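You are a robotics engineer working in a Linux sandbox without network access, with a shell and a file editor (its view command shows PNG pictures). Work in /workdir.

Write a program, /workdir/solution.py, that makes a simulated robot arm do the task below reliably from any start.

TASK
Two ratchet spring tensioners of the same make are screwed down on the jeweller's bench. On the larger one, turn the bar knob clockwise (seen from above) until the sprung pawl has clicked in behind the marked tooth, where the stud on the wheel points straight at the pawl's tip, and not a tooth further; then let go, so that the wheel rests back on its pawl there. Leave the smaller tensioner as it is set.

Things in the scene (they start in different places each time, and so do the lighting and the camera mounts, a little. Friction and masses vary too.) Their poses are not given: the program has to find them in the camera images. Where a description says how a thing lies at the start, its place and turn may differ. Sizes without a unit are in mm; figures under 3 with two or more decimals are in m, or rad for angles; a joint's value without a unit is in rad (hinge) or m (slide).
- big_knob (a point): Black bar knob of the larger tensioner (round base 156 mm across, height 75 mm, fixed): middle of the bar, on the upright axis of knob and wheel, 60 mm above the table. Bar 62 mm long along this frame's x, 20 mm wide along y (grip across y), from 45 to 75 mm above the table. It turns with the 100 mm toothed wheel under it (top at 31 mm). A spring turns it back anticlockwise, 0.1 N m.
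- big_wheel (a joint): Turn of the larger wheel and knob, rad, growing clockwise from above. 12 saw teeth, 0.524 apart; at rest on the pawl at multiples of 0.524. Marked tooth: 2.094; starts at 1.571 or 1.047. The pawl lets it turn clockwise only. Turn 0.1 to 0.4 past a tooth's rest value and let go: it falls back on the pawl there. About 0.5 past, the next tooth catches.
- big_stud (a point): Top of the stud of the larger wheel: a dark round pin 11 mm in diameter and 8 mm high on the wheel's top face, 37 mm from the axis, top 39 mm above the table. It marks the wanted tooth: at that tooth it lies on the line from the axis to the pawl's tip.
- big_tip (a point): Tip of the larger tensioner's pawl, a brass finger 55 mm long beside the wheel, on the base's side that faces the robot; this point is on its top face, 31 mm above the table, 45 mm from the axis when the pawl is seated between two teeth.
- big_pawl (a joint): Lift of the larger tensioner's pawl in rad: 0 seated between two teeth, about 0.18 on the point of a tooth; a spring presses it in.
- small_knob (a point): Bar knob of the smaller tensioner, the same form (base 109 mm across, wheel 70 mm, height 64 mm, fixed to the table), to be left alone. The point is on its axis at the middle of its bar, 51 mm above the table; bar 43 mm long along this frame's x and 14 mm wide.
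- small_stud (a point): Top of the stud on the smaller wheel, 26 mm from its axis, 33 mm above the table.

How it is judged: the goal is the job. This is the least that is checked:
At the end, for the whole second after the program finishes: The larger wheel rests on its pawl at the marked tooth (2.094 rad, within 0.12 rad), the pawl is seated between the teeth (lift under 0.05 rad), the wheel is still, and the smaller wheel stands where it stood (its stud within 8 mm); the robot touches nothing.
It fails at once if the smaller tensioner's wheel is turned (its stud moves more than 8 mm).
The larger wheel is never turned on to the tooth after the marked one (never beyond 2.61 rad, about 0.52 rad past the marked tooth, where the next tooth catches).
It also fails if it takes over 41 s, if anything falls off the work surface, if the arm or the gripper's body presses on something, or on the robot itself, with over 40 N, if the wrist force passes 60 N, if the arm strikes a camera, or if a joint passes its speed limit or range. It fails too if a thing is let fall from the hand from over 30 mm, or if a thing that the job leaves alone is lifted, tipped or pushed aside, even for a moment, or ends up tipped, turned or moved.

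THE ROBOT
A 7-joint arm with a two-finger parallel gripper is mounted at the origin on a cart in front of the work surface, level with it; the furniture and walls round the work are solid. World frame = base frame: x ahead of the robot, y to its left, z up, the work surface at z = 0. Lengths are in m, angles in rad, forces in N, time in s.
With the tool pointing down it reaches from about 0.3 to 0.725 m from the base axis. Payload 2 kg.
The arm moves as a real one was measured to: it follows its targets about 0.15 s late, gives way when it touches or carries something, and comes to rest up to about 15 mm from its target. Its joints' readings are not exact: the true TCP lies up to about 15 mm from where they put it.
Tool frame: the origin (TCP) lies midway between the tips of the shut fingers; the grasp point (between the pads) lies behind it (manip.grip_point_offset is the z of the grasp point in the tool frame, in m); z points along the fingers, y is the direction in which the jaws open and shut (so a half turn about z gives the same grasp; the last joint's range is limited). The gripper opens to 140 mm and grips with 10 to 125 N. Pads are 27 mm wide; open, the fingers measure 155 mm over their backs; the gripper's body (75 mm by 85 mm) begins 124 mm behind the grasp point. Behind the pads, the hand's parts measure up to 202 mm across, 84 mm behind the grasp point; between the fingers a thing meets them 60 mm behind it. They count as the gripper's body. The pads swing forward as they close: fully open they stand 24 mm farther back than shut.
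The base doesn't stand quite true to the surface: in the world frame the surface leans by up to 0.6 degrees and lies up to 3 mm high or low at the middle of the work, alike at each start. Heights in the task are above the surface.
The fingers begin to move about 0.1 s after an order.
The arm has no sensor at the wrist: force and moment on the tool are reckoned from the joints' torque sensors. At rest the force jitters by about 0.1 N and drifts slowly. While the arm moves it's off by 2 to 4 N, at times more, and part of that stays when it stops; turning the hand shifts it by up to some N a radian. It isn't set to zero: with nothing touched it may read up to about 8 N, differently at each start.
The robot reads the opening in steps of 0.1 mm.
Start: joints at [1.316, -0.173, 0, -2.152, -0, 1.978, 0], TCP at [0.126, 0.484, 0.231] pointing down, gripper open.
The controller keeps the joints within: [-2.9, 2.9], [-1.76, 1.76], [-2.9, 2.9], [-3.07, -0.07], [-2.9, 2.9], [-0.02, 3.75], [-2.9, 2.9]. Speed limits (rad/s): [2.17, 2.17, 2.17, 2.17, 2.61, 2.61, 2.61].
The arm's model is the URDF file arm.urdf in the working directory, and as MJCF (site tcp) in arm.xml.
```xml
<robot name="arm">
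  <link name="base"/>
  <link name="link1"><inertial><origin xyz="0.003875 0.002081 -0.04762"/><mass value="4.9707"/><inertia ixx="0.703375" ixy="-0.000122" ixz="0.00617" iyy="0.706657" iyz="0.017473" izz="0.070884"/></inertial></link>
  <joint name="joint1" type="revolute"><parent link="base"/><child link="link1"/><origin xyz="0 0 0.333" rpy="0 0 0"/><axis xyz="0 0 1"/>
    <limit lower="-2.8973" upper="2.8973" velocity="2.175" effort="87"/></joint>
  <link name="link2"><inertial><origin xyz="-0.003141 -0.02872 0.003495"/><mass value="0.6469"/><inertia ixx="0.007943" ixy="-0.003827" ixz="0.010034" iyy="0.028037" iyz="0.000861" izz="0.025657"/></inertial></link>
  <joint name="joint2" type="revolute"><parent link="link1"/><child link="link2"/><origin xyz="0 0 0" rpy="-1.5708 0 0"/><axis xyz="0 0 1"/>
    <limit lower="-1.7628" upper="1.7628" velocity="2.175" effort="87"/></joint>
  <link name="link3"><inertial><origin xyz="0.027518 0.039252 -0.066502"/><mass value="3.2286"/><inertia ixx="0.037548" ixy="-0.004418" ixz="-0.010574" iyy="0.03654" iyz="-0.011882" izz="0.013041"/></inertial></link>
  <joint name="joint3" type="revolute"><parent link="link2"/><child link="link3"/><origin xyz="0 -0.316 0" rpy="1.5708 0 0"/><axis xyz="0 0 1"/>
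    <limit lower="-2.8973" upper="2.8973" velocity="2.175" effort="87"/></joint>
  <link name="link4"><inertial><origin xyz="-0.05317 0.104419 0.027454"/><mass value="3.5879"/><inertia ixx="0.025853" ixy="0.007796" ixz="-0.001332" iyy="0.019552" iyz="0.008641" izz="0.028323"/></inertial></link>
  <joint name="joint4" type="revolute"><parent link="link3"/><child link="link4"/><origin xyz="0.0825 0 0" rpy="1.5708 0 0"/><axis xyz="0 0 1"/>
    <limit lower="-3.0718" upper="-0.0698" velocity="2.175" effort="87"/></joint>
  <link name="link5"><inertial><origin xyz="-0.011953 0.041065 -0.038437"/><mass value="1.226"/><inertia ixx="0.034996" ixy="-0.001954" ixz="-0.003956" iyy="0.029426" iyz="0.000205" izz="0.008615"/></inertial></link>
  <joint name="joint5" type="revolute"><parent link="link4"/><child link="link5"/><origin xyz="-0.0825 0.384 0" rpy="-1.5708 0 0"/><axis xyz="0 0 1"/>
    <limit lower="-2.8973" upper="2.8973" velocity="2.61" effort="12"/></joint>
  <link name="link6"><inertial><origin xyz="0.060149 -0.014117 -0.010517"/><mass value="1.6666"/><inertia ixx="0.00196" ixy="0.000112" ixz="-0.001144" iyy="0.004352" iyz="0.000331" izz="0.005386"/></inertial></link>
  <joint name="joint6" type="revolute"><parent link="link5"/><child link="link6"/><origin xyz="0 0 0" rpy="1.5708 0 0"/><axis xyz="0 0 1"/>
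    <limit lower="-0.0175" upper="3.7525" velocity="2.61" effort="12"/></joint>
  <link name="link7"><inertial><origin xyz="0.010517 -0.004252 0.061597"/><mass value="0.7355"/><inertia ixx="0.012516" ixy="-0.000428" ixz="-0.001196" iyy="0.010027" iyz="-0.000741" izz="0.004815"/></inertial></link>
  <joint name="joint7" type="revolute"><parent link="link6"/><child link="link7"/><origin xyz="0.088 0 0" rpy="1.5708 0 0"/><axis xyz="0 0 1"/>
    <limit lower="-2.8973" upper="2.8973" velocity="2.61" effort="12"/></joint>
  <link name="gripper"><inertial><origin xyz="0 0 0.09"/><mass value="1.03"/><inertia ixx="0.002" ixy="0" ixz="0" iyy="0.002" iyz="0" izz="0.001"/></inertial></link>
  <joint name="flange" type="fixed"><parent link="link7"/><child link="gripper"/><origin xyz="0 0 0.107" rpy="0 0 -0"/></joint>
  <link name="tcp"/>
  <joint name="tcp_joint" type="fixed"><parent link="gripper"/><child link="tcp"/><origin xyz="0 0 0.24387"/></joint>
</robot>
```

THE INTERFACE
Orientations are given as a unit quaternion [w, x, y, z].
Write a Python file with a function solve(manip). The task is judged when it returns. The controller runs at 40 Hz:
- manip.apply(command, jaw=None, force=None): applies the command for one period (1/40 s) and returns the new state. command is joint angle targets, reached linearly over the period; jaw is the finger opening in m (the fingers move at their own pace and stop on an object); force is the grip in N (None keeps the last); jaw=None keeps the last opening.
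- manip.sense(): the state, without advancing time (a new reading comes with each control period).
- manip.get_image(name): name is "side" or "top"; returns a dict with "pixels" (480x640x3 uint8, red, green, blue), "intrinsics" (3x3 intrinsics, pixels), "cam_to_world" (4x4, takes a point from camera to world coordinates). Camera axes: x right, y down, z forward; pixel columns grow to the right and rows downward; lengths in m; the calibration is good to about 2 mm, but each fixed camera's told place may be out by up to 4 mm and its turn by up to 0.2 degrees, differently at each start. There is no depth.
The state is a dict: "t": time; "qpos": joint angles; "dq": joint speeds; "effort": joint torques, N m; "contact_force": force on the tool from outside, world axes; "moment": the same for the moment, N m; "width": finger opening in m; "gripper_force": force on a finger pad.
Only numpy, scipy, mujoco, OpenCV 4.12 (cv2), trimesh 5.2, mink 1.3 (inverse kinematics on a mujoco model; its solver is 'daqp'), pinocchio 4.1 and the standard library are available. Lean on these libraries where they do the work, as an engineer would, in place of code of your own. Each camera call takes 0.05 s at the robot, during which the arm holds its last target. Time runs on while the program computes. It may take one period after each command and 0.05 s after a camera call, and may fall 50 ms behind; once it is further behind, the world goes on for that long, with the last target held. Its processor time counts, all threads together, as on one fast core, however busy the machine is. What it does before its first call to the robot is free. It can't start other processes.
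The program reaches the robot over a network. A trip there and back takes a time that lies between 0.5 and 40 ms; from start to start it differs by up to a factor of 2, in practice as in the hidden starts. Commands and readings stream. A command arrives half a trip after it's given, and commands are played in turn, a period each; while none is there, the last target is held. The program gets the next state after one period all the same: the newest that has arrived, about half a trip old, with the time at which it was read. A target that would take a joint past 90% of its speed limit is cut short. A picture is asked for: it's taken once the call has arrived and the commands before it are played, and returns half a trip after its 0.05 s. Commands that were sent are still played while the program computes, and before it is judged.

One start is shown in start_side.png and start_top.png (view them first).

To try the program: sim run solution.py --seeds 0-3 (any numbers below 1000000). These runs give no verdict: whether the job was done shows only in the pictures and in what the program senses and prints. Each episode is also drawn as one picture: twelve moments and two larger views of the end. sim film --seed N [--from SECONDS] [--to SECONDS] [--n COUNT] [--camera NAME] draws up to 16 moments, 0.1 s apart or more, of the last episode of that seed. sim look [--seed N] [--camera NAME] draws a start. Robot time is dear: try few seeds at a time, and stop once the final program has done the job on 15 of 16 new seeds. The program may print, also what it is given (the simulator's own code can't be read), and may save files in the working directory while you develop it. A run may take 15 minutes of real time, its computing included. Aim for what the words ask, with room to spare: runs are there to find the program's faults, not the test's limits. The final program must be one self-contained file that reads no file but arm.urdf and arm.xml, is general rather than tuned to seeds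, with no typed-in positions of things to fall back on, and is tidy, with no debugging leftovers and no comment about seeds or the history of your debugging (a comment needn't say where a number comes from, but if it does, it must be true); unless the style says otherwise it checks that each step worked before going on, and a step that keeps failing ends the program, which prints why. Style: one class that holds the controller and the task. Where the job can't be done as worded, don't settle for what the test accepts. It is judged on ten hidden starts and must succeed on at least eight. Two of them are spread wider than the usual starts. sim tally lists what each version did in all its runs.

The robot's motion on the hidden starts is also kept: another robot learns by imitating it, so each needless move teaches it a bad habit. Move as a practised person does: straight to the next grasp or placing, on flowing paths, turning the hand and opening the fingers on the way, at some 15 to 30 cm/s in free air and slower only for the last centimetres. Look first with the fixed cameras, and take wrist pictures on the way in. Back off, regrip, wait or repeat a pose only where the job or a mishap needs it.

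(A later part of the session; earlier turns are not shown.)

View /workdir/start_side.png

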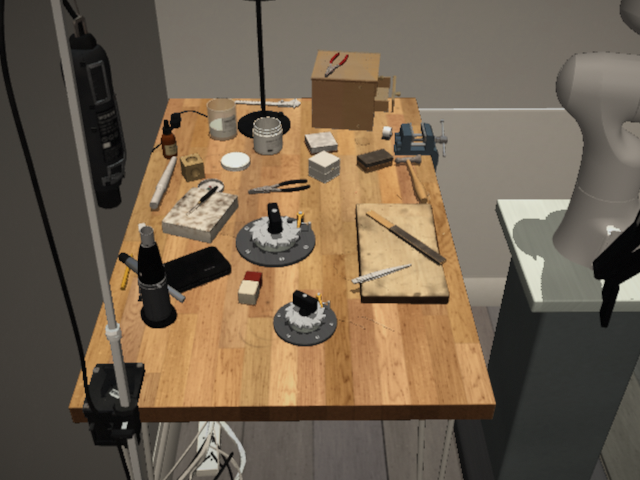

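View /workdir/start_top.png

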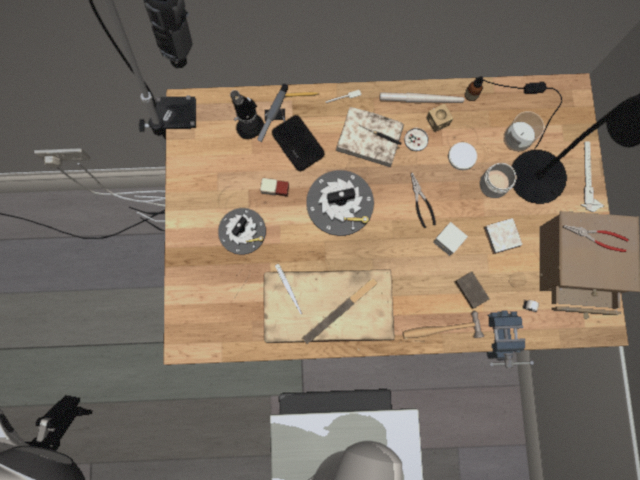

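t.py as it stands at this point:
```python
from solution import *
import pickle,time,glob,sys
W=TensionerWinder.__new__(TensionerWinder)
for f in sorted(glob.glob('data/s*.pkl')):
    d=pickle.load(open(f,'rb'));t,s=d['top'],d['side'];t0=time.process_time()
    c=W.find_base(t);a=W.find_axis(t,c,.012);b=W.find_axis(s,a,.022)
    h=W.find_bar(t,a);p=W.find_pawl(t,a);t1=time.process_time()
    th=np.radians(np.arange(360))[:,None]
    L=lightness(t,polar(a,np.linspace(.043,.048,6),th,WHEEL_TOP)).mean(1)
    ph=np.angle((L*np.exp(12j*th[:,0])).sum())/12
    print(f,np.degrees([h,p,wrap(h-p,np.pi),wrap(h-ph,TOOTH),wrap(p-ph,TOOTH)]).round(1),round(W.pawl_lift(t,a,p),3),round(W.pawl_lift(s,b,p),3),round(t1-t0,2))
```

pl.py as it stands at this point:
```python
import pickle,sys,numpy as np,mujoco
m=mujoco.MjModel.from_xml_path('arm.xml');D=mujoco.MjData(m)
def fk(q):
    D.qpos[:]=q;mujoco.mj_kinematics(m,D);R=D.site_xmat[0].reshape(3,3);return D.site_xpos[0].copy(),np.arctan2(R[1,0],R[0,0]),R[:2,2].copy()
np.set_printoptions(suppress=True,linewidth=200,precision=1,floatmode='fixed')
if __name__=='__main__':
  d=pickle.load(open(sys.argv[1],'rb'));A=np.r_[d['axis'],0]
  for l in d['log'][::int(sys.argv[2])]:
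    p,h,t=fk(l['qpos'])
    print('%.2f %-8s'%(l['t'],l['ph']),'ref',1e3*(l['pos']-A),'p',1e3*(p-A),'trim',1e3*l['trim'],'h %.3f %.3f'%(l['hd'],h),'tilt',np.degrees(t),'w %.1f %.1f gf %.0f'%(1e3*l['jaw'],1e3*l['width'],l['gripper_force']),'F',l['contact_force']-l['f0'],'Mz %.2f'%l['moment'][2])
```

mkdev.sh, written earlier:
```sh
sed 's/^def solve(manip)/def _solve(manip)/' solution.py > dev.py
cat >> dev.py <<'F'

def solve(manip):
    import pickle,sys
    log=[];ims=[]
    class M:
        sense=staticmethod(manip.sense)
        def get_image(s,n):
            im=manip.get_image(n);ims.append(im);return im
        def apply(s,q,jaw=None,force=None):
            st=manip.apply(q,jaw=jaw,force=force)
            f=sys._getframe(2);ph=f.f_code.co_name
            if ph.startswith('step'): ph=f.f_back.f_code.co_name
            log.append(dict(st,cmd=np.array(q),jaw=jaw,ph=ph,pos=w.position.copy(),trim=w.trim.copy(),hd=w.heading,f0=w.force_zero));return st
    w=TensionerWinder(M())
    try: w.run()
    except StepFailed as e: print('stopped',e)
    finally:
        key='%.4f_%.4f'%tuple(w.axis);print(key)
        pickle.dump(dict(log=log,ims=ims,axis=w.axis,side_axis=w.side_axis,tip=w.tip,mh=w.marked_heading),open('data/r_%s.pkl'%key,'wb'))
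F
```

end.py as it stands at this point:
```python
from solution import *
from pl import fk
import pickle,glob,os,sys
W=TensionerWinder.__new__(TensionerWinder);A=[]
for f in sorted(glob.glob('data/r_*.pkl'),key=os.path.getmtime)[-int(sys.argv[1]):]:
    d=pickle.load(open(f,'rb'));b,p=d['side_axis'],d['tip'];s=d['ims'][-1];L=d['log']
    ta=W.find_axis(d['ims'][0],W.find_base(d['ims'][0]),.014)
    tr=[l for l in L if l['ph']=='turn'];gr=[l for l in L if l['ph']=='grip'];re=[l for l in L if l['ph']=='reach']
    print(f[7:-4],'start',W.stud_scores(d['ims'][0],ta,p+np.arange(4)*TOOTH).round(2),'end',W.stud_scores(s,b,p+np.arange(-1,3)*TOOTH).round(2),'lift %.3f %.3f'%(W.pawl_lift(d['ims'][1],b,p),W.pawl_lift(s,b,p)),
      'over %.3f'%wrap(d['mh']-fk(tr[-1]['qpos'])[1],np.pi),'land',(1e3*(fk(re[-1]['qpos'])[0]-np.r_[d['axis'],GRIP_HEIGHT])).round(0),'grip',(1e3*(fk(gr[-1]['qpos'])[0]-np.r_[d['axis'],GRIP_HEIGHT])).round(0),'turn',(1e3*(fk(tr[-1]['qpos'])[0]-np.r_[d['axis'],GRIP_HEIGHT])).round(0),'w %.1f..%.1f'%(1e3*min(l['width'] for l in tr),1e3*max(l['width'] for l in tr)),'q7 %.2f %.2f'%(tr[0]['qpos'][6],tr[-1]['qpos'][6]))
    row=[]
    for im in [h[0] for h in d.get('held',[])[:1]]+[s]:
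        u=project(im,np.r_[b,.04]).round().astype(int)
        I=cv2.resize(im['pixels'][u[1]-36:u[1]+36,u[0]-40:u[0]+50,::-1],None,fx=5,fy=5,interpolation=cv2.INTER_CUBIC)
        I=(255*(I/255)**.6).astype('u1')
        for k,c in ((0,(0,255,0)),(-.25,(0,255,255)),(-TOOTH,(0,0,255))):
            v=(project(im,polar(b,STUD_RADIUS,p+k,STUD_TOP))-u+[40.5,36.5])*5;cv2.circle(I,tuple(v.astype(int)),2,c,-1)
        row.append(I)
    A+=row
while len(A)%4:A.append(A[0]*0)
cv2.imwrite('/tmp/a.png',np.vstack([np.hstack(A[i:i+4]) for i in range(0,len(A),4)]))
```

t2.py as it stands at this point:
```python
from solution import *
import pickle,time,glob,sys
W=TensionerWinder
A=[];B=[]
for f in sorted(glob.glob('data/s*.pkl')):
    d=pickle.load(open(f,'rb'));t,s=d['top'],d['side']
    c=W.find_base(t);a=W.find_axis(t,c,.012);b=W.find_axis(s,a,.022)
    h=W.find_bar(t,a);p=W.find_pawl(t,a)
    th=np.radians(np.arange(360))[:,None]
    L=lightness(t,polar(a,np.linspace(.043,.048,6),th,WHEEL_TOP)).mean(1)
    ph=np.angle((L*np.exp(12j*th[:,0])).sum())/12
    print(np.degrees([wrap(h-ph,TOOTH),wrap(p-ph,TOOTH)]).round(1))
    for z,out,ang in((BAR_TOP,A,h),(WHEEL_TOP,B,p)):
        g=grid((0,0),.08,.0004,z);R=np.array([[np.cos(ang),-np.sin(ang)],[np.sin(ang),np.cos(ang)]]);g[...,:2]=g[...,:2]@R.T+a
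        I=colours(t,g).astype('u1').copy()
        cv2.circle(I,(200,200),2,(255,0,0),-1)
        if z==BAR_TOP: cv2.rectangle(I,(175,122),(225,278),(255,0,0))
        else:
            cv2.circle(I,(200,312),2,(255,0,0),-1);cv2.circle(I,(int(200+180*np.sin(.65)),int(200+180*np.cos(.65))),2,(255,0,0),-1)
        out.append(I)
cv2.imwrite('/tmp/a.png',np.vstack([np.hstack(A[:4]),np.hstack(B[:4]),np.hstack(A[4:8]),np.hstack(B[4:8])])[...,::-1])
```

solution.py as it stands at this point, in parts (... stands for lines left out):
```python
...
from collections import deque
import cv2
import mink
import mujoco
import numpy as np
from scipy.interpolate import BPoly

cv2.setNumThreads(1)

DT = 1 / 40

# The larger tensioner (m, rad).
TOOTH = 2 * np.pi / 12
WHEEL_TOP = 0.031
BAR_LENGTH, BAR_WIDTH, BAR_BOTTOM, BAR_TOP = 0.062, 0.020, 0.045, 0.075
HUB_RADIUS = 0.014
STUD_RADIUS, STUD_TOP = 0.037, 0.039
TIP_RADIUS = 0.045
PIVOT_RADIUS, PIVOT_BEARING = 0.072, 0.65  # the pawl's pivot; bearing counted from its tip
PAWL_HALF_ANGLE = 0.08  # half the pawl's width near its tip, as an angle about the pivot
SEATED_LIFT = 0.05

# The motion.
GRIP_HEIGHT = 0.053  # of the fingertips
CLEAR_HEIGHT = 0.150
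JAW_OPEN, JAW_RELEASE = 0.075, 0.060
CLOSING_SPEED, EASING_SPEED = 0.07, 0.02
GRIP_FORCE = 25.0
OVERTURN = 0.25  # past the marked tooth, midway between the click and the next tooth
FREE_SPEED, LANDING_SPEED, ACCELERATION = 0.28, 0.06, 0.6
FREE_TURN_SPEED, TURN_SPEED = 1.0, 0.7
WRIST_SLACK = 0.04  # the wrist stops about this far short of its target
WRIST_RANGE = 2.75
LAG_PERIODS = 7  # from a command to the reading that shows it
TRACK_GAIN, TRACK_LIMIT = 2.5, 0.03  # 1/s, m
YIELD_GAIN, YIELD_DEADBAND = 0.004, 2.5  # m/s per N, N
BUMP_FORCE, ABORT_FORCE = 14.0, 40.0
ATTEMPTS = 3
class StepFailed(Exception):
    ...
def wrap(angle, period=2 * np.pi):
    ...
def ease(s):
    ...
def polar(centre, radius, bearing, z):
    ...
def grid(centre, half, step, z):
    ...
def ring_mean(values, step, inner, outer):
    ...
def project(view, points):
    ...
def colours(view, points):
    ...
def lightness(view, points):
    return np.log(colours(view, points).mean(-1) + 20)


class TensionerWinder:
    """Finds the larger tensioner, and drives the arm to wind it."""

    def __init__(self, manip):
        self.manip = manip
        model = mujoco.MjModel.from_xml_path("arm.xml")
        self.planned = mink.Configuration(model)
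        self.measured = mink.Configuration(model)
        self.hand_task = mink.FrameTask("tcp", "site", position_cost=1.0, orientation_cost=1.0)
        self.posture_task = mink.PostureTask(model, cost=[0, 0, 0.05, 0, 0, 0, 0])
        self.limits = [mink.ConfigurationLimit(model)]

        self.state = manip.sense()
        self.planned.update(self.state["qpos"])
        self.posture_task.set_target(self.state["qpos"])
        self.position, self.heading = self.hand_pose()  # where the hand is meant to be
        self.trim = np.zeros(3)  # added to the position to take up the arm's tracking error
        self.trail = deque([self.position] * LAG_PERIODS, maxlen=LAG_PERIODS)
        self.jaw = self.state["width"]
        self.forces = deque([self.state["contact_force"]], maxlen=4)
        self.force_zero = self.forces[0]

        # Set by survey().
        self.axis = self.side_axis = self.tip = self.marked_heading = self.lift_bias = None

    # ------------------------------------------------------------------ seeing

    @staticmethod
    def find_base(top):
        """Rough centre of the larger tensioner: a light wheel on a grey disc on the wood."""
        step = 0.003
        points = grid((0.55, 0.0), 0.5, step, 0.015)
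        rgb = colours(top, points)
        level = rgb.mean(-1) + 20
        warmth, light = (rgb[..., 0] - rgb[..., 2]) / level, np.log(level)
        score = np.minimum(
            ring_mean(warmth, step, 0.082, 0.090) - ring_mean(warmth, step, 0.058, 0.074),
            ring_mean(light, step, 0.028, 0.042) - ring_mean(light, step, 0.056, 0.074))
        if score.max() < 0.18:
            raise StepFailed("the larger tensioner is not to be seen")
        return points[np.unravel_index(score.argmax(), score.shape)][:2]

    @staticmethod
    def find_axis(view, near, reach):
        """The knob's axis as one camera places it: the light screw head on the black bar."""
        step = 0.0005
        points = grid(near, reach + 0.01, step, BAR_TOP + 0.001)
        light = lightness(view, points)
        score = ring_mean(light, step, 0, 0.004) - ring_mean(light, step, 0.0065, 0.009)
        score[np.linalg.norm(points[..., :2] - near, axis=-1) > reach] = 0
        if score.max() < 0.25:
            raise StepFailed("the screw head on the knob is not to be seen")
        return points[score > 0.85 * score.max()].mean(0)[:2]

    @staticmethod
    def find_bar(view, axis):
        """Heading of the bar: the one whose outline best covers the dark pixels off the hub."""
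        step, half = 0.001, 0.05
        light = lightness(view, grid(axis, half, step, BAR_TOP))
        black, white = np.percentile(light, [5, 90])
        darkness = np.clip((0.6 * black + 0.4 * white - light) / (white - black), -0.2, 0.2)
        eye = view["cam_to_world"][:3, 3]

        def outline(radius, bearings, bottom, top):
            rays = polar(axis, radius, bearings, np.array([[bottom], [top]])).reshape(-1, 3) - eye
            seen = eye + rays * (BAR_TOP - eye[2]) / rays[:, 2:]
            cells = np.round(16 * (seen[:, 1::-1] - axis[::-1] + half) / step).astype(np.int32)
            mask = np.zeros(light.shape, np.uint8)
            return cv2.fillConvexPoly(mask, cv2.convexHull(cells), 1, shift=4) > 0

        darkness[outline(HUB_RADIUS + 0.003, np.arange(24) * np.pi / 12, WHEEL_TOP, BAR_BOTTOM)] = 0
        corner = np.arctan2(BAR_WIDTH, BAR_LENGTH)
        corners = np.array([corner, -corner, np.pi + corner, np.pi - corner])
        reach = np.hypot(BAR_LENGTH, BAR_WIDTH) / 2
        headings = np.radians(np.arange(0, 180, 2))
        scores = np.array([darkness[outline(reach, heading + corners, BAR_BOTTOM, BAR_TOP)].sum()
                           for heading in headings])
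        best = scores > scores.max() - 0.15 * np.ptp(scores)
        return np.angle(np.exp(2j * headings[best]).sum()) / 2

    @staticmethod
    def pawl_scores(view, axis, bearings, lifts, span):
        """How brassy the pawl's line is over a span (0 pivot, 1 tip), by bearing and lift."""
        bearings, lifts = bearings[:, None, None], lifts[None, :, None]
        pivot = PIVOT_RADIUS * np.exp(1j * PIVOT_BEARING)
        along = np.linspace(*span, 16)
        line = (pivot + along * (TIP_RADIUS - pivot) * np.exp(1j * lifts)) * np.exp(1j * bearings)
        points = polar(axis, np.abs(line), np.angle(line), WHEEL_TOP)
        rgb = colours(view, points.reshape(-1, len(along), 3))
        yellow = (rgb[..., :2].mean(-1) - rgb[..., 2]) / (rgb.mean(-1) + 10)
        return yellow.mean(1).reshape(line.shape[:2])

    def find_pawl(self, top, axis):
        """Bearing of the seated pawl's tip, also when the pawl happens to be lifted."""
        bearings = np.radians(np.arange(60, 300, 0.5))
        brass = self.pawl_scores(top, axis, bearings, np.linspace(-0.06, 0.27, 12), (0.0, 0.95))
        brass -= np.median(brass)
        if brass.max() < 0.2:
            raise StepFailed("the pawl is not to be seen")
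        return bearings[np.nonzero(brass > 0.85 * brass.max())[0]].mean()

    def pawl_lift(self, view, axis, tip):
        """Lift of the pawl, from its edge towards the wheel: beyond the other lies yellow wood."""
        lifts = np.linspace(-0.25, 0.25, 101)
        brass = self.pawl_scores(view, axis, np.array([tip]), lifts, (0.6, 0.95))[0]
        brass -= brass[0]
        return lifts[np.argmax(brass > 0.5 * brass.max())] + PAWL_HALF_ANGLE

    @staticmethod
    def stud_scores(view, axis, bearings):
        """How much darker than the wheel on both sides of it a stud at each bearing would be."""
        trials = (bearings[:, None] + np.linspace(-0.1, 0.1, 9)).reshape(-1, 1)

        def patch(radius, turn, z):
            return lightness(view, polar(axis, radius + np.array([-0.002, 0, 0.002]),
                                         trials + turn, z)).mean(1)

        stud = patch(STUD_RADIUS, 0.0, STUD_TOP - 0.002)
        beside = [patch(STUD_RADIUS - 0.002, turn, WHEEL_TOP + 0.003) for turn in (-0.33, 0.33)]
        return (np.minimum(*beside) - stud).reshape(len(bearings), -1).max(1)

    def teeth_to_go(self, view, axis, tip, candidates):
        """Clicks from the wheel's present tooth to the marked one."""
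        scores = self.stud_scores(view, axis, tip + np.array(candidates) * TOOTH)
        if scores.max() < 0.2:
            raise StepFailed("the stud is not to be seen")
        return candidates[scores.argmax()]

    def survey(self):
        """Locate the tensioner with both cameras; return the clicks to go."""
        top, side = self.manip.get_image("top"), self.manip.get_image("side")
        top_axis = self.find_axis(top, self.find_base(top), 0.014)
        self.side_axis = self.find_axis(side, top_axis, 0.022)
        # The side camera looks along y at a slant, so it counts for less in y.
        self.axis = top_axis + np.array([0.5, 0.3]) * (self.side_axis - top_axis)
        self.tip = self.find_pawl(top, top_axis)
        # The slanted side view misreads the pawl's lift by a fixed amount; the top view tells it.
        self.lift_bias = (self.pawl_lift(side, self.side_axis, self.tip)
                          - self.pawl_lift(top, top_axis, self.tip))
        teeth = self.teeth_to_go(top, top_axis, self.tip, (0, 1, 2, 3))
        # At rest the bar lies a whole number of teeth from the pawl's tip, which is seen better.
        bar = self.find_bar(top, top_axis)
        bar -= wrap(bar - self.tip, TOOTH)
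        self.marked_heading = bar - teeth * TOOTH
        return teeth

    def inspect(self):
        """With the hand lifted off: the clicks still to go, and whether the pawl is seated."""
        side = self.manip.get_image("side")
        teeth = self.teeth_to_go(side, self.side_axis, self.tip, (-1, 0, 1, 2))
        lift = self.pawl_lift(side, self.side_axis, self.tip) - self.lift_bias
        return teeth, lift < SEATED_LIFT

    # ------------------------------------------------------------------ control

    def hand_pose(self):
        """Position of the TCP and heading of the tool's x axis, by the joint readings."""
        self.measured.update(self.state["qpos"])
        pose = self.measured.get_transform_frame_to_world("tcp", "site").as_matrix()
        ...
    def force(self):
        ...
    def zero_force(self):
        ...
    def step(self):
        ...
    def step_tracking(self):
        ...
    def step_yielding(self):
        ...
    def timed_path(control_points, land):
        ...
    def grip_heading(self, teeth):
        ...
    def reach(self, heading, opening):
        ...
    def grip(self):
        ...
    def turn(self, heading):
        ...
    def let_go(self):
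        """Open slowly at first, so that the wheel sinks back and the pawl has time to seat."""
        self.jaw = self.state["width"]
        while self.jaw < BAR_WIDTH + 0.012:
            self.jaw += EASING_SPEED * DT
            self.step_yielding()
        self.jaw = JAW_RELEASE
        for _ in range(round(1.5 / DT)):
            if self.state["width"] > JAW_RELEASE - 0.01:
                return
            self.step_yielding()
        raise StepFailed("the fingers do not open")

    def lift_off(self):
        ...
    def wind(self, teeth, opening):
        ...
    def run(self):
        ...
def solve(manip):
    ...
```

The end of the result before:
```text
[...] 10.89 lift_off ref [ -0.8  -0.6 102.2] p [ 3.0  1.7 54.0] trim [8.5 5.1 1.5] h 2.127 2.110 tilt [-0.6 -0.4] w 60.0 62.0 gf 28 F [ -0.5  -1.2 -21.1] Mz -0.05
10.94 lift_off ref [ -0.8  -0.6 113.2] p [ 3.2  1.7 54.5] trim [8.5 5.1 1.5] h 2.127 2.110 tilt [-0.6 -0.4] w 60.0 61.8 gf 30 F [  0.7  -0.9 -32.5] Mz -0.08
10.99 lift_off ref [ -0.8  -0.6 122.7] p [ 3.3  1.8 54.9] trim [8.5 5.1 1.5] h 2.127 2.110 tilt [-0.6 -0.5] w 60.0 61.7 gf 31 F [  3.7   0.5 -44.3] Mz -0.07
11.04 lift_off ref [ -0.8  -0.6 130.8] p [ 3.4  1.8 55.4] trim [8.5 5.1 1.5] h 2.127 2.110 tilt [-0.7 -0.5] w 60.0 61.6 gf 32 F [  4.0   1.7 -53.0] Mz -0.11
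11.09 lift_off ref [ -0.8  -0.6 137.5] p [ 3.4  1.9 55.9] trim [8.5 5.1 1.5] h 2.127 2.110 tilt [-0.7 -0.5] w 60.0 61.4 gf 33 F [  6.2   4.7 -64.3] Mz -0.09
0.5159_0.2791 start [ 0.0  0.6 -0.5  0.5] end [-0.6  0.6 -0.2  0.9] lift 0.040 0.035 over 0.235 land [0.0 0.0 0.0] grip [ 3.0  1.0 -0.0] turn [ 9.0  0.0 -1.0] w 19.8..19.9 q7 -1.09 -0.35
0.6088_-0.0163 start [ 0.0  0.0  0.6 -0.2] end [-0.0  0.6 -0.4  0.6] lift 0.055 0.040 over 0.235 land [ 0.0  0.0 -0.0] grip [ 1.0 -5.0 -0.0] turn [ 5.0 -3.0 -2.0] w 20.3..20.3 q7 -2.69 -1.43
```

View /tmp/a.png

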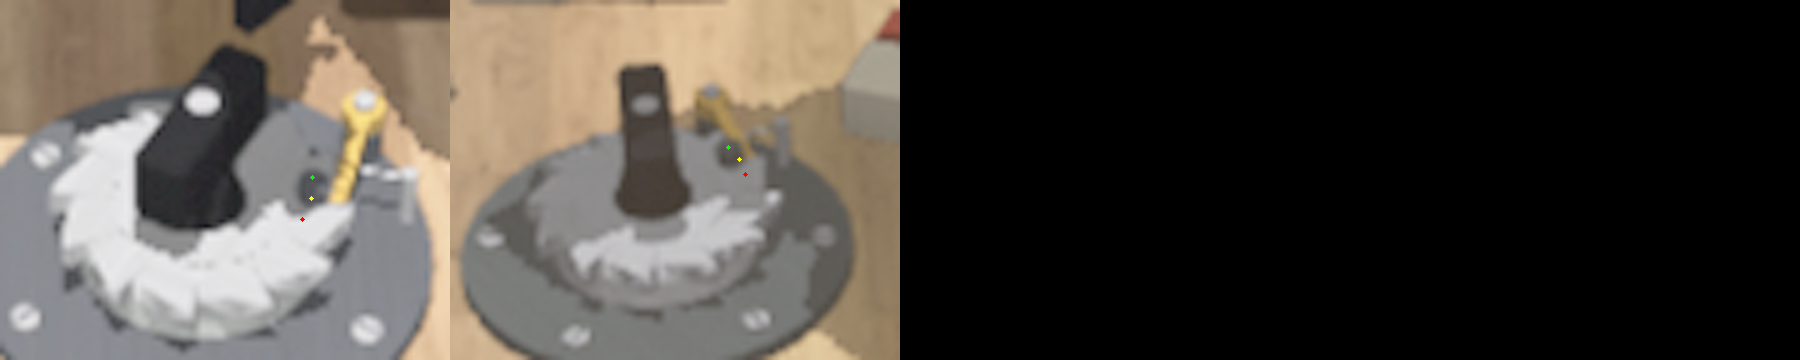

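```bash
cd /workdir; python - <<'E'
s=open('solution.py').read()
s=s.replace("""        step, half = 0.001, 0.05
        light = lightness(view, grid(axis, half, step, BAR_TOP))
        black, white = np.percentile(light, [5, 90])
        darkness = np.clip((0.6 * black + 0.4 * white - light) / (white - black), -0.2, 0.2)
""","""        step, half = 0.001, 0.08
        light = lightness(view, grid(axis, half, step, BAR_TOP))
        black = np.median(lightness(view, polar(axis, np.array([[0.008]]), ROUND, BAR_TOP)))
        darkness = np.clip(black + 0.3 - light, -0.2, 0.2)
""").replace("np.arange(24) * np.pi / 12, WHEEL_TOP","ROUND, WHEEL_TOP").replace("DT = 1 / 40\n","DT = 1 / 40\nROUND = np.linspace(0, 2 * np.pi, 24, endpoint=False)\n")
open('solution.py','w').write(s)
E
cat > t3.py <<'E'
from solution import *
import pickle,glob
W=TensionerWinder.__new__(TensionerWinder)
for f in sorted(glob.glob('data/r_*.pkl')):
    d=pickle.load(open(f,'rb'));b,p=d['side_axis'],d['tip'];t=d['ims'][0];a=W.find_axis(t,W.find_base(t),.014)
    k=lambda v,ax:round(wrap(W.find_bar(v,ax)-d['mh'],np.pi)/TOOTH,2)
    print(f,'top',k(t,a),'side',[k(v,b) for v in d['ims'][1:]],[W.stud_scores(v,b,p+np.arange(-1,3)*TOOTH).round(2) for v in d['ims'][2:]])
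E
python t3.py; python t.py
```

```text
data/r_0.5159_0.2791.pkl top 0.84 side [np.float64(0.87), np.float64(0.1)] [array([-0.55,  0.62, -0.22,  0.86], dtype=float32)]
data/r_0.5560_0.2716.pkl top 0.87 side [np.float64(1.17), np.float64(0.14)] [array([-0.  ,  0.56, -0.07, -0.07], dtype=float32)]
data/r_0.5702_0.1946.pkl top 1.96 side [np.float64(1.72), np.float64(0.29)] [array([-0.01,  0.81, -0.11,  0.  ], dtype=float32)]
data/r_0.5732_-0.1167.pkl top 2.04 side [np.float64(1.64), np.float64(0.34)] [array([-0.05,  0.52, -0.27,  0.05], dtype=float32)]
data/r_0.5741_-0.0765.pkl top 2.06 side [np.float64(1.63), np.float64(0.26)] [array([-0.64,  0.69, -0.18,  0.05], dtype=float32)]
data/r_0.5816_-0.0851.pkl top 2.04 side [np.float64(1.67), np.float64(0.3)] [array([-0.03,  0.41, -0.8 , -0.03], dtype=float32)]
data/r_0.5971_0.1936.pkl top 2.03 side [np.float64(1.73), np.float64(0.17)] [array([-0.02,  0.7 , -0.28,  0.18], dtype=float32)]
data/r_0.6067_-0.0663.pkl top 0.98 side [np.float64(0.84), np.float64(0.21)] [array([-0.2 ,  0.81, -0.2 ,  0.12], dtype=float32)]
data/r_0.6088_-0.0163.pkl top 2.04 side [np.float64(1.64), np.float64(-0.06)] [array([-0.03,  0.62, -0.42,  0.64], dtype=float32)]
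data/r_0.6628_0.2311.pkl top 0.83 side [np.float64(1.19), np.float64(0.23)] [array([-0.  ,  0.71, -0.23, -0.35], dtype=float32)]
data/s0.pkl [ 76.  169.8  86.2   9.7  13.5] 0.005 0.015 0.22
data/s1.pkl [-58.  179.7 -57.7  14.2  11.8] 0.0 0.05 0.22
data/s2.pkl [ 65.  160.7  84.3   7.8  13.5] 0.005 0.0 0.22
data/s3.pkl [-43.  195.9 -58.9  13.   11.9] 0.01 0.04 0.22
data/s4.pkl [ 64.  157.5  86.5   9.9  13.4] 0.095 0.12 0.22
data/s5.pkl [-84.  185.7 -89.7  12.8  12.6] 0.005 0.045 0.3
data/s6.pkl [-79.  162.3 -61.3  11.6  12.9] 0.015 0.05 0.31
data/s7.pkl [-51.  187.9 -58.9  13.2  12.2] 0.005 0.045 0.31
```

```bash
cd /workdir; python - <<'E'
s=open('solution.py').read()
s=s.replace('''    def find_bar(view, axis):
        """Heading of the bar: the one whose outline best covers the dark pixels off the hub."""
''','''    def bar_scores(view, axis, headings):
        """How well the bar's outline at each heading covers the black pixels off the hub."""
''')
a=s.index("        headings = np.radians(np.arange(0, 180, 2))");b=s.index("    @staticmethod\n    def pawl_scores")
s=s[:a]+'''        return np.array([darkness[outline(reach, heading + corners, BAR_BOTTOM, BAR_TOP)].sum()
                         for heading in headings])

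'''+s[b:]
a=s.index("    def teeth_to_go");b=s.index("    def survey")
s=s[:a]+s[b:]
a=s.index("        teeth = self.teeth_to_go(top,");b=s.index("    # ------------------------------------------------------------------ control")
s=s[:a]+'''        # At rest, the stud and the bar each lie a whole number of teeth from the pawl's tip.
        rests = self.tip + np.arange(6) * TOOTH
        stud = self.stud_scores(top, top_axis, rests[:3])
        if stud.max() < STUD_CONTRAST:
            raise StepFailed("the stud is not to be seen")
        teeth = stud.argmax()
        self.marked_heading = rests[self.bar_scores(top, top_axis, rests).argmax()] - teeth * TOOTH
        return teeth

    def inspect(self):
        """With the hand lifted off: the clicks still to go, and whether the pawl is seated.

        The clicks are told by the bar, which no shadow hides; at the mark the stud must agree.
        """
        side = self.manip.get_image("side")
        counts = np.arange(-1, 3)
        headings = self.marked_heading + counts * TOOTH
        teeth = counts[self.bar_scores(side, self.side_axis, headings).argmax()]
        at_mark = self.stud_scores(side, self.side_axis, np.array([self.tip]))[0] > STUD_CONTRAST
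        if at_mark != (teeth == 0):
            raise StepFailed("bar and stud disagree on the wheel's tooth; it is left as it is")
        lift = self.pawl_lift(side, self.side_axis, self.tip) - self.lift_bias
        return teeth, lift < SEATED_LIFT

'''+s[b:]
s=s.replace("SEATED_LIFT = 0.05\n","SEATED_LIFT = 0.05\nSTUD_CONTRAST = 0.2  # least log ratio of the wheel's brightness to the stud's\n")
s=s.replace("JAW_OPEN, JAW_RELEASE = 0.075, 0.060\n","JAW_OPEN = 0.075\nEASING_GAP, RELEASE_GAP = 0.012, 0.040  # beyond the width that was held\n")
a=s.index("        self.jaw = self.state[\"width\"]\n        while");b=s.index("    def wind(")
s=s[:a]+'''        held = self.jaw = self.state["width"]
        while self.jaw < held + EASING_GAP:
            self.jaw += EASING_SPEED * DT
            self.step_yielding()
        self.jaw = held + RELEASE_GAP
        for _ in range(round(1.5 / DT)):
            if self.state["width"] > self.jaw - 0.01:
                return
            self.step_yielding()
        raise StepFailed("the fingers do not open")

    def lift_off(self):
        """Rise straight up clear of the knob, giving up if the hand is held back."""
        above = np.r_[self.position[:2], CLEAR_HEIGHT]
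        path = self.timed_path([self.position, above], land=False)
        for self.position in np.pad(path, ((0, LAG_PERIODS), (0, 0)), "edge"):
            self.step()
            if self.force()[2] < -BUMP_FORCE:
                self.position = self.hand_pose()[0]
                self.step()
                raise StepFailed("the hand is caught on the knob")

'''+s[b:]
open('solution.py','w').write(s)
E
cat > t3.py <<'E'
from solution import *
from pl import fk
import pickle,glob
W=TensionerWinder.__new__(TensionerWinder)
np.set_printoptions(precision=0)
for f in sorted(glob.glob('data/r_*.pkl')):
    d=pickle.load(open(f,'rb'));b,p=d['side_axis'],d['tip'];t=d['ims'][0];a=W.find_axis(t,W.find_base(t),.014)
    k=lambda v,ax:(lambda s:s-s.max())(W.bar_scores(v,ax,d['mh']+np.arange(-1,5)*TOOTH)).round().astype(int)
    print(f[7:-4],'top',k(t,a),'side',*[k(v,b)[:4] for v in d['ims'][1:]],'%.1f'%min((l['contact_force']-l['f0'])[2] for l in d['log'] if l['ph']=='lift_off'))
E
python t3.py
```

```text
0.5159_0.2791 top [-212  -97    0 -130 -243 -260] side [-342 -159    0 -217] [-178    0 -113 -262] -64.3
0.5560_0.2716 top [-209 -101    0 -135 -227 -252] side [-284 -186    0  -91] [ -74    0 -104 -234] -1.7
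0.5702_0.1946 top [-251 -228 -106    0 -109 -238] side [-366 -319 -113    0] [ -83    0  -83 -197] -2.6
0.5732_-0.1167 top [-271 -255 -150    0 -137 -251] side [-293 -253 -106    0] [-274    0  -68 -298] -2.2
0.5741_-0.0765 top [-249 -224 -125    0 -111 -213] side [-369 -217  -65    0] [-236    0  -90 -205] -1.7
0.5816_-0.0851 top [-270 -247 -141    0 -129 -240] side [-320 -221  -93    0] [-230    0  -43 -246] -3.4
0.5971_0.1936 top [-244 -224 -100    0 -104 -206] side [-270 -218 -107    0] [-212    0 -103 -303] -2.9
0.6067_-0.0663 top [-226  -94    0 -114 -212 -250] side [-408 -165    0 -286] [-238    0  -77 -247] -4.1
0.6088_-0.0163 top [-253 -233 -133    0 -122 -229] side [-226 -271  -37    0] [-228    0 -261 -418] -62.2
0.6628_0.2311 top [-207  -92    0 -123 -243 -260] side [-258 -169    0  -76] [ -79    0  -76 -234] -4.5
```

```bash
cd /workdir; sh mkdev.sh; sed -i 's/^HOLD=True/HOLD=False/' dev.py
sed 's/^    try: w.run()/    gh=w.grip_heading;n=[0]\n    def g(t):\n        n[0]+=1;return gh(t)+(1.05 if n[0]==1 else 0)\n    w.grip_heading=g\n    try: w.run()/' dev.py > dev_skew.py
sim run dev_skew.py --seeds 108; sim run solution.py --seeds 115
```

```text
seed 108: ran (13.25 s, 0.06 s of it while the program computed)
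  peaks (forces smoothed over 0.04 s; joint_speed as a share of its limit): {'wrist_N': 9.82, 'joint_speed': 0.58}
  printed:
    knob at [0.516 0.279], 1 click(s) to go
    attempt 1: the fingers did not close on the bar
    the wheel rests on its pawl at the marked tooth
    0.5159_0.2791
seed 108 drawn, picture: /workdir/pics/film_37_108.png
1 run
seed 115: ran (10.43 s, 0.1 s of it while the program computed)
  peaks (forces smoothed over 0.04 s; joint_speed as a share of its limit): {'wrist_N': 9.4, 'joint_speed': 0.51}
  printed:
    knob at [ 0.609 -0.016], 2 click(s) to go
    the wheel rests on its pawl at the marked tooth
seed 115 drawn, picture: /workdir/pics/film_38_115.png
1 run
```

```bash
cd /workdir; sim run solution.py --seeds 200-207 > /tmp/o1; grep -v drawn /tmp/o1 | sed 's/peaks (.*):/peaks/' | grep -v printed
```

```text
seed 200: ran (9.69 s, 0.11 s of it while the program computed)
  peaks {'wrist_N': 4.73, 'joint_speed': 0.34}
    knob at [0.536 0.243], 2 click(s) to go
    the wheel rests on its pawl at the marked tooth
seed 201: ran (9.12 s, 0.07 s of it while the program computed)
  peaks {'wrist_N': 5.21, 'joint_speed': 0.3}
    knob at [0.604 0.253], 1 click(s) to go
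    the wheel rests on its pawl at the marked tooth
seed 202: ran (9.4 s, 0.05 s of it while the program computed)
  peaks {'wrist_N': 4.29, 'joint_speed': 0.3}
    knob at [0.571 0.058], 1 click(s) to go
    the wheel rests on its pawl at the marked tooth
seed 203: ran (9.37 s, 0.14 s of it while the program computed)
  peaks {'wrist_N': 7.93, 'joint_speed': 0.3}
    knob at [0.645 0.227], 1 click(s) to go
    the wheel rests on its pawl at the marked tooth
seed 204: ran (9.18 s, 0.06 s of it while the program computed)
  peaks {'wrist_N': 4.0, 'joint_speed': 0.3}
    knob at [0.627 0.251], 1 click(s) to go
    the wheel rests on its pawl at the marked tooth
seed 205: ran (9.27 s, 0.12 s of it while the program computed)
  peaks {'wrist_N': 5.06, 'joint_speed': 0.3}
    knob at [0.643 0.272], 1 click(s) to go
    the wheel rests on its pawl at the marked tooth
seed 206: ran (9.07 s, 0.11 s of it while the program computed)
  peaks {'wrist_N': 4.73, 'joint_speed': 0.3}
    knob at [0.563 0.247], 1 click(s) to go
    the wheel rests on its pawl at the marked tooth
seed 207: ran (9.04 s, 0.12 s of it while the program computed)
  peaks {'wrist_N': 5.04, 'joint_speed': 0.3}
    knob at [0.557 0.279], 1 click(s) to go
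    the wheel rests on its pawl at the marked tooth
8 run
```

```bash
cd /workdir; sim run solution.py --seeds 208-215 > /tmp/o2; grep -v drawn /tmp/o2 | sed 's/peaks (.*):/peaks/' | grep -v printed
python - <<'E'
import cv2,glob,re,pickle,numpy as np
from solution import project
im=pickle.load(open('data/s1.pkl','rb'))['side']
txt=open('/tmp/o1').read()+open('/tmp/o2').read();K=[np.array(m.split(),float) for m in re.findall(r'knob at \[(.*?)\]',txt)]
A=[]
for s,k in zip(range(200,216),K):
    I=cv2.imread(glob.glob(f'pics/film_*_{s}.png')[0])[675:,600:]
    x,y=(project(im,np.r_[k,.035])*600/640).astype(int)
    C=cv2.resize(I[y-48:y+47,x-54:x+58],None,fx=4,fy=4,interpolation=cv2.INTER_CUBIC);C=(255*(C/255)**.65).astype('u1');cv2.putText(C,str(s),(5,25),0,.8,(255,255,255),2);A.append(C)
cv2.imwrite('/tmp/a.png',np.vstack([np.hstack(A[i:i+4]) for i in range(0,16,4)]))
E
sim tally solution.py; python -m pyflakes solution.py 2>&1 | head; awk 'length>100' solution.py
```

View /tmp/a.png

```text
seed 208: ran (9.96 s)
  peaks {'wrist_N': 10.64, 'joint_speed': 0.47}
    knob at [0.652 0.22 ], 2 click(s) to go
    the wheel rests on its pawl at the marked tooth
seed 209: ran (10.5 s)
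  peaks {'wrist_N': 3.33, 'joint_speed': 0.34}
    knob at [ 0.599 -0.076], 2 click(s) to go
    the wheel rests on its pawl at the marked tooth
seed 210: ran (9.84 s, 0.08 s of it while the program computed)
  peaks {'wrist_N': 4.01, 'joint_speed': 0.32}
    knob at [ 0.579 -0.105], 1 click(s) to go
    the wheel rests on its pawl at the marked tooth
seed 211: ran (9.32 s, 0.12 s of it while the program computed)
  peaks {'wrist_N': 3.75, 'joint_speed': 0.37}
    knob at [0.596 0.143], 1 click(s) to go
    the wheel rests on its pawl at the marked tooth
seed 212: ran (9.7 s)
  peaks {'wrist_N': 9.22, 'joint_speed': 0.34}
    knob at [ 0.605 -0.054], 1 click(s) to go
    the wheel rests on its pawl at the marked tooth
seed 213: ran (10.37 s, 0.09 s of it while the program computed)
  peaks {'wrist_N': 3.91, 'joint_speed': 0.39}
    knob at [ 0.586 -0.016], 2 click(s) to go
    the wheel rests on its pawl at the marked tooth
seed 214: ran (9.19 s, 0.09 s of it while the program computed)
  peaks {'wrist_N': 6.93, 'joint_speed': 0.42}
    knob at [0.573 0.182], 1 click(s) to go
    the wheel rests on its pawl at the marked tooth
seed 215: ran (10.08 s, 0.12 s of it while the program computed)
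  peaks {'wrist_N': 9.37, 'joint_speed': 0.35}
    knob at [0.618 0.165], 2 click(s) to go
    the wheel rests on its pawl at the marked tooth
8 run
version 1, cap.py: 8 runs, on seeds 0-7; peak wrist force 0 N, highest fall 0 mm, largest shift of a thing to be left alone 0 mm
version 2, dev.py: 1 runs, on seeds 1; peak wrist force 10 N, highest fall 0 mm, largest shift of a thing to be left alone 0 mm
version 3, dev.py: 4 runs, on seeds 2-5; peak wrist force 8 N, highest fall 0 mm, largest shift of a thing to be left alone 0 mm
version 4, dev_short.py: 1 runs, on seeds 3; peak wrist force 8 N, highest fall 0 mm, largest shift of a thing to be left alone 0 mm
version 5, dev.py: 3 runs, on seeds 6-8; peak wrist force 10 N, highest fall 0 mm, largest shift of a thing to be left alone 0 mm
version 6, dev_flip.py: 1 runs, on seeds 3; peak wrist force 7 N, highest fall 0 mm, largest shift of a thing to be left alone 0 mm
version 7, solution.py: 16 runs, on seeds 100-115; peak wrist force 61 N, highest fall 0 mm, largest shift of a thing to be left alone 0 mm
version 8, dev.py: 2 runs, on seeds 108,115; peak wrist force 61 N, highest fall 0 mm, largest shift of a thing to be left alone 0 mm
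version 9, dev_skew.py: 1 runs, on seeds 108; peak wrist force 10 N, highest fall 0 mm, largest shift of a thing to be left alone 0 mm
version 10, solution.py as it stands: 17 runs, on seeds 115,200-215; peak wrist force 11 N, highest fall 0 mm, largest shift of a thing to be left alone 0 mm
```

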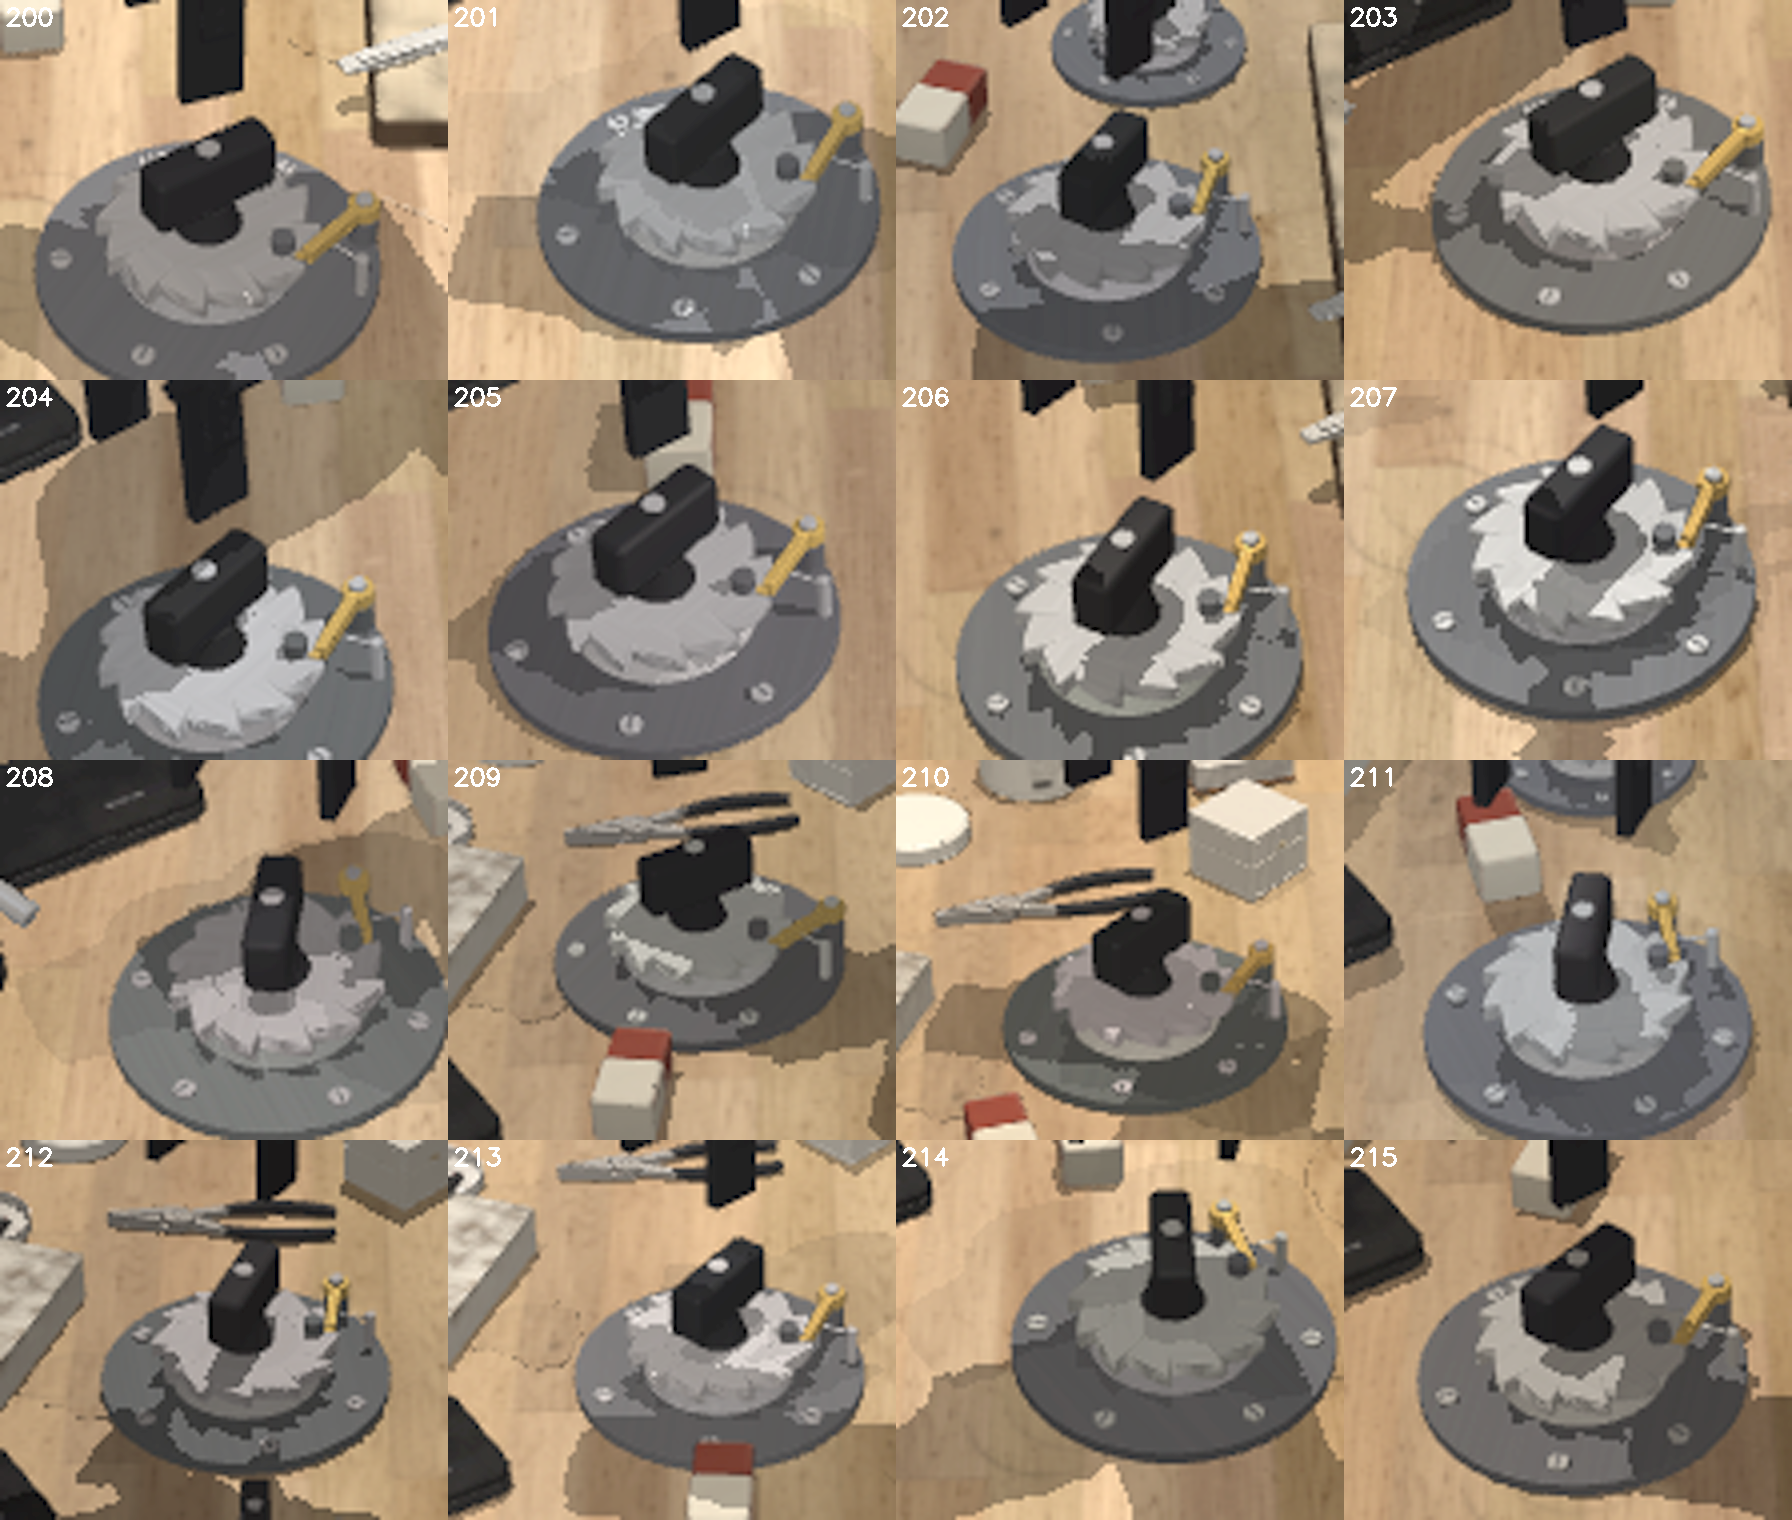

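View /workdir/pics/film_34_112.png

```bash
cd /workdir; ls pics | grep _112; mkdir -p /tmp/scratch; mv cap.py dev*.py end.py mkdev.sh pl.py t*.py v.py data /tmp/scratch; rm -rf __pycache__; ls; grep -n -i "seed\|debug\|pickle" solution.py
```

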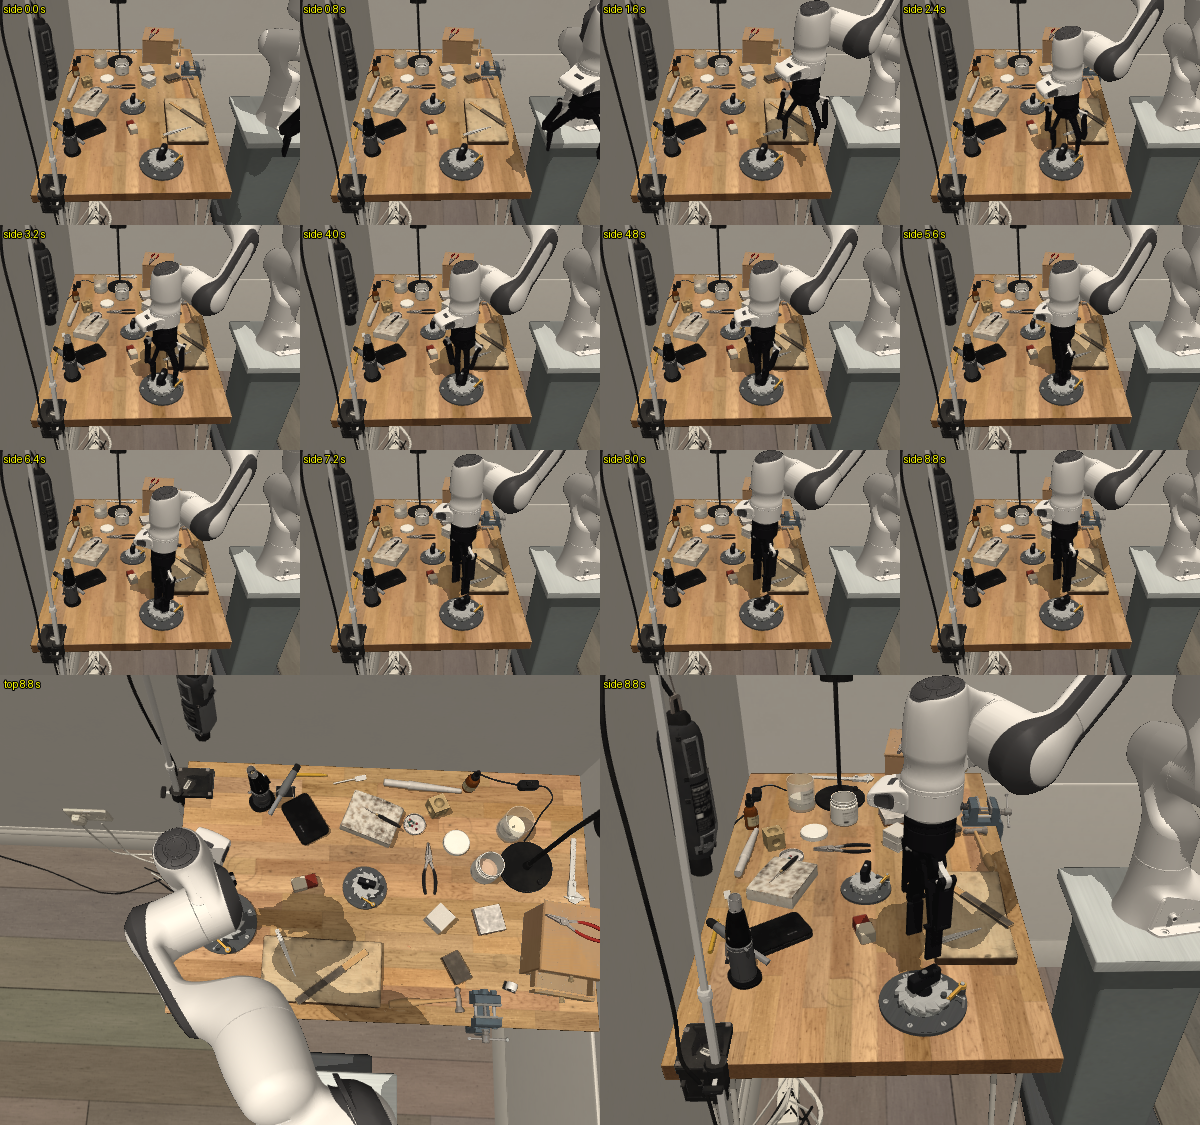

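```text
film_34_112.png
arm.urdf
arm.xml
pics
solution.py
start_side.png
start_top.png
```

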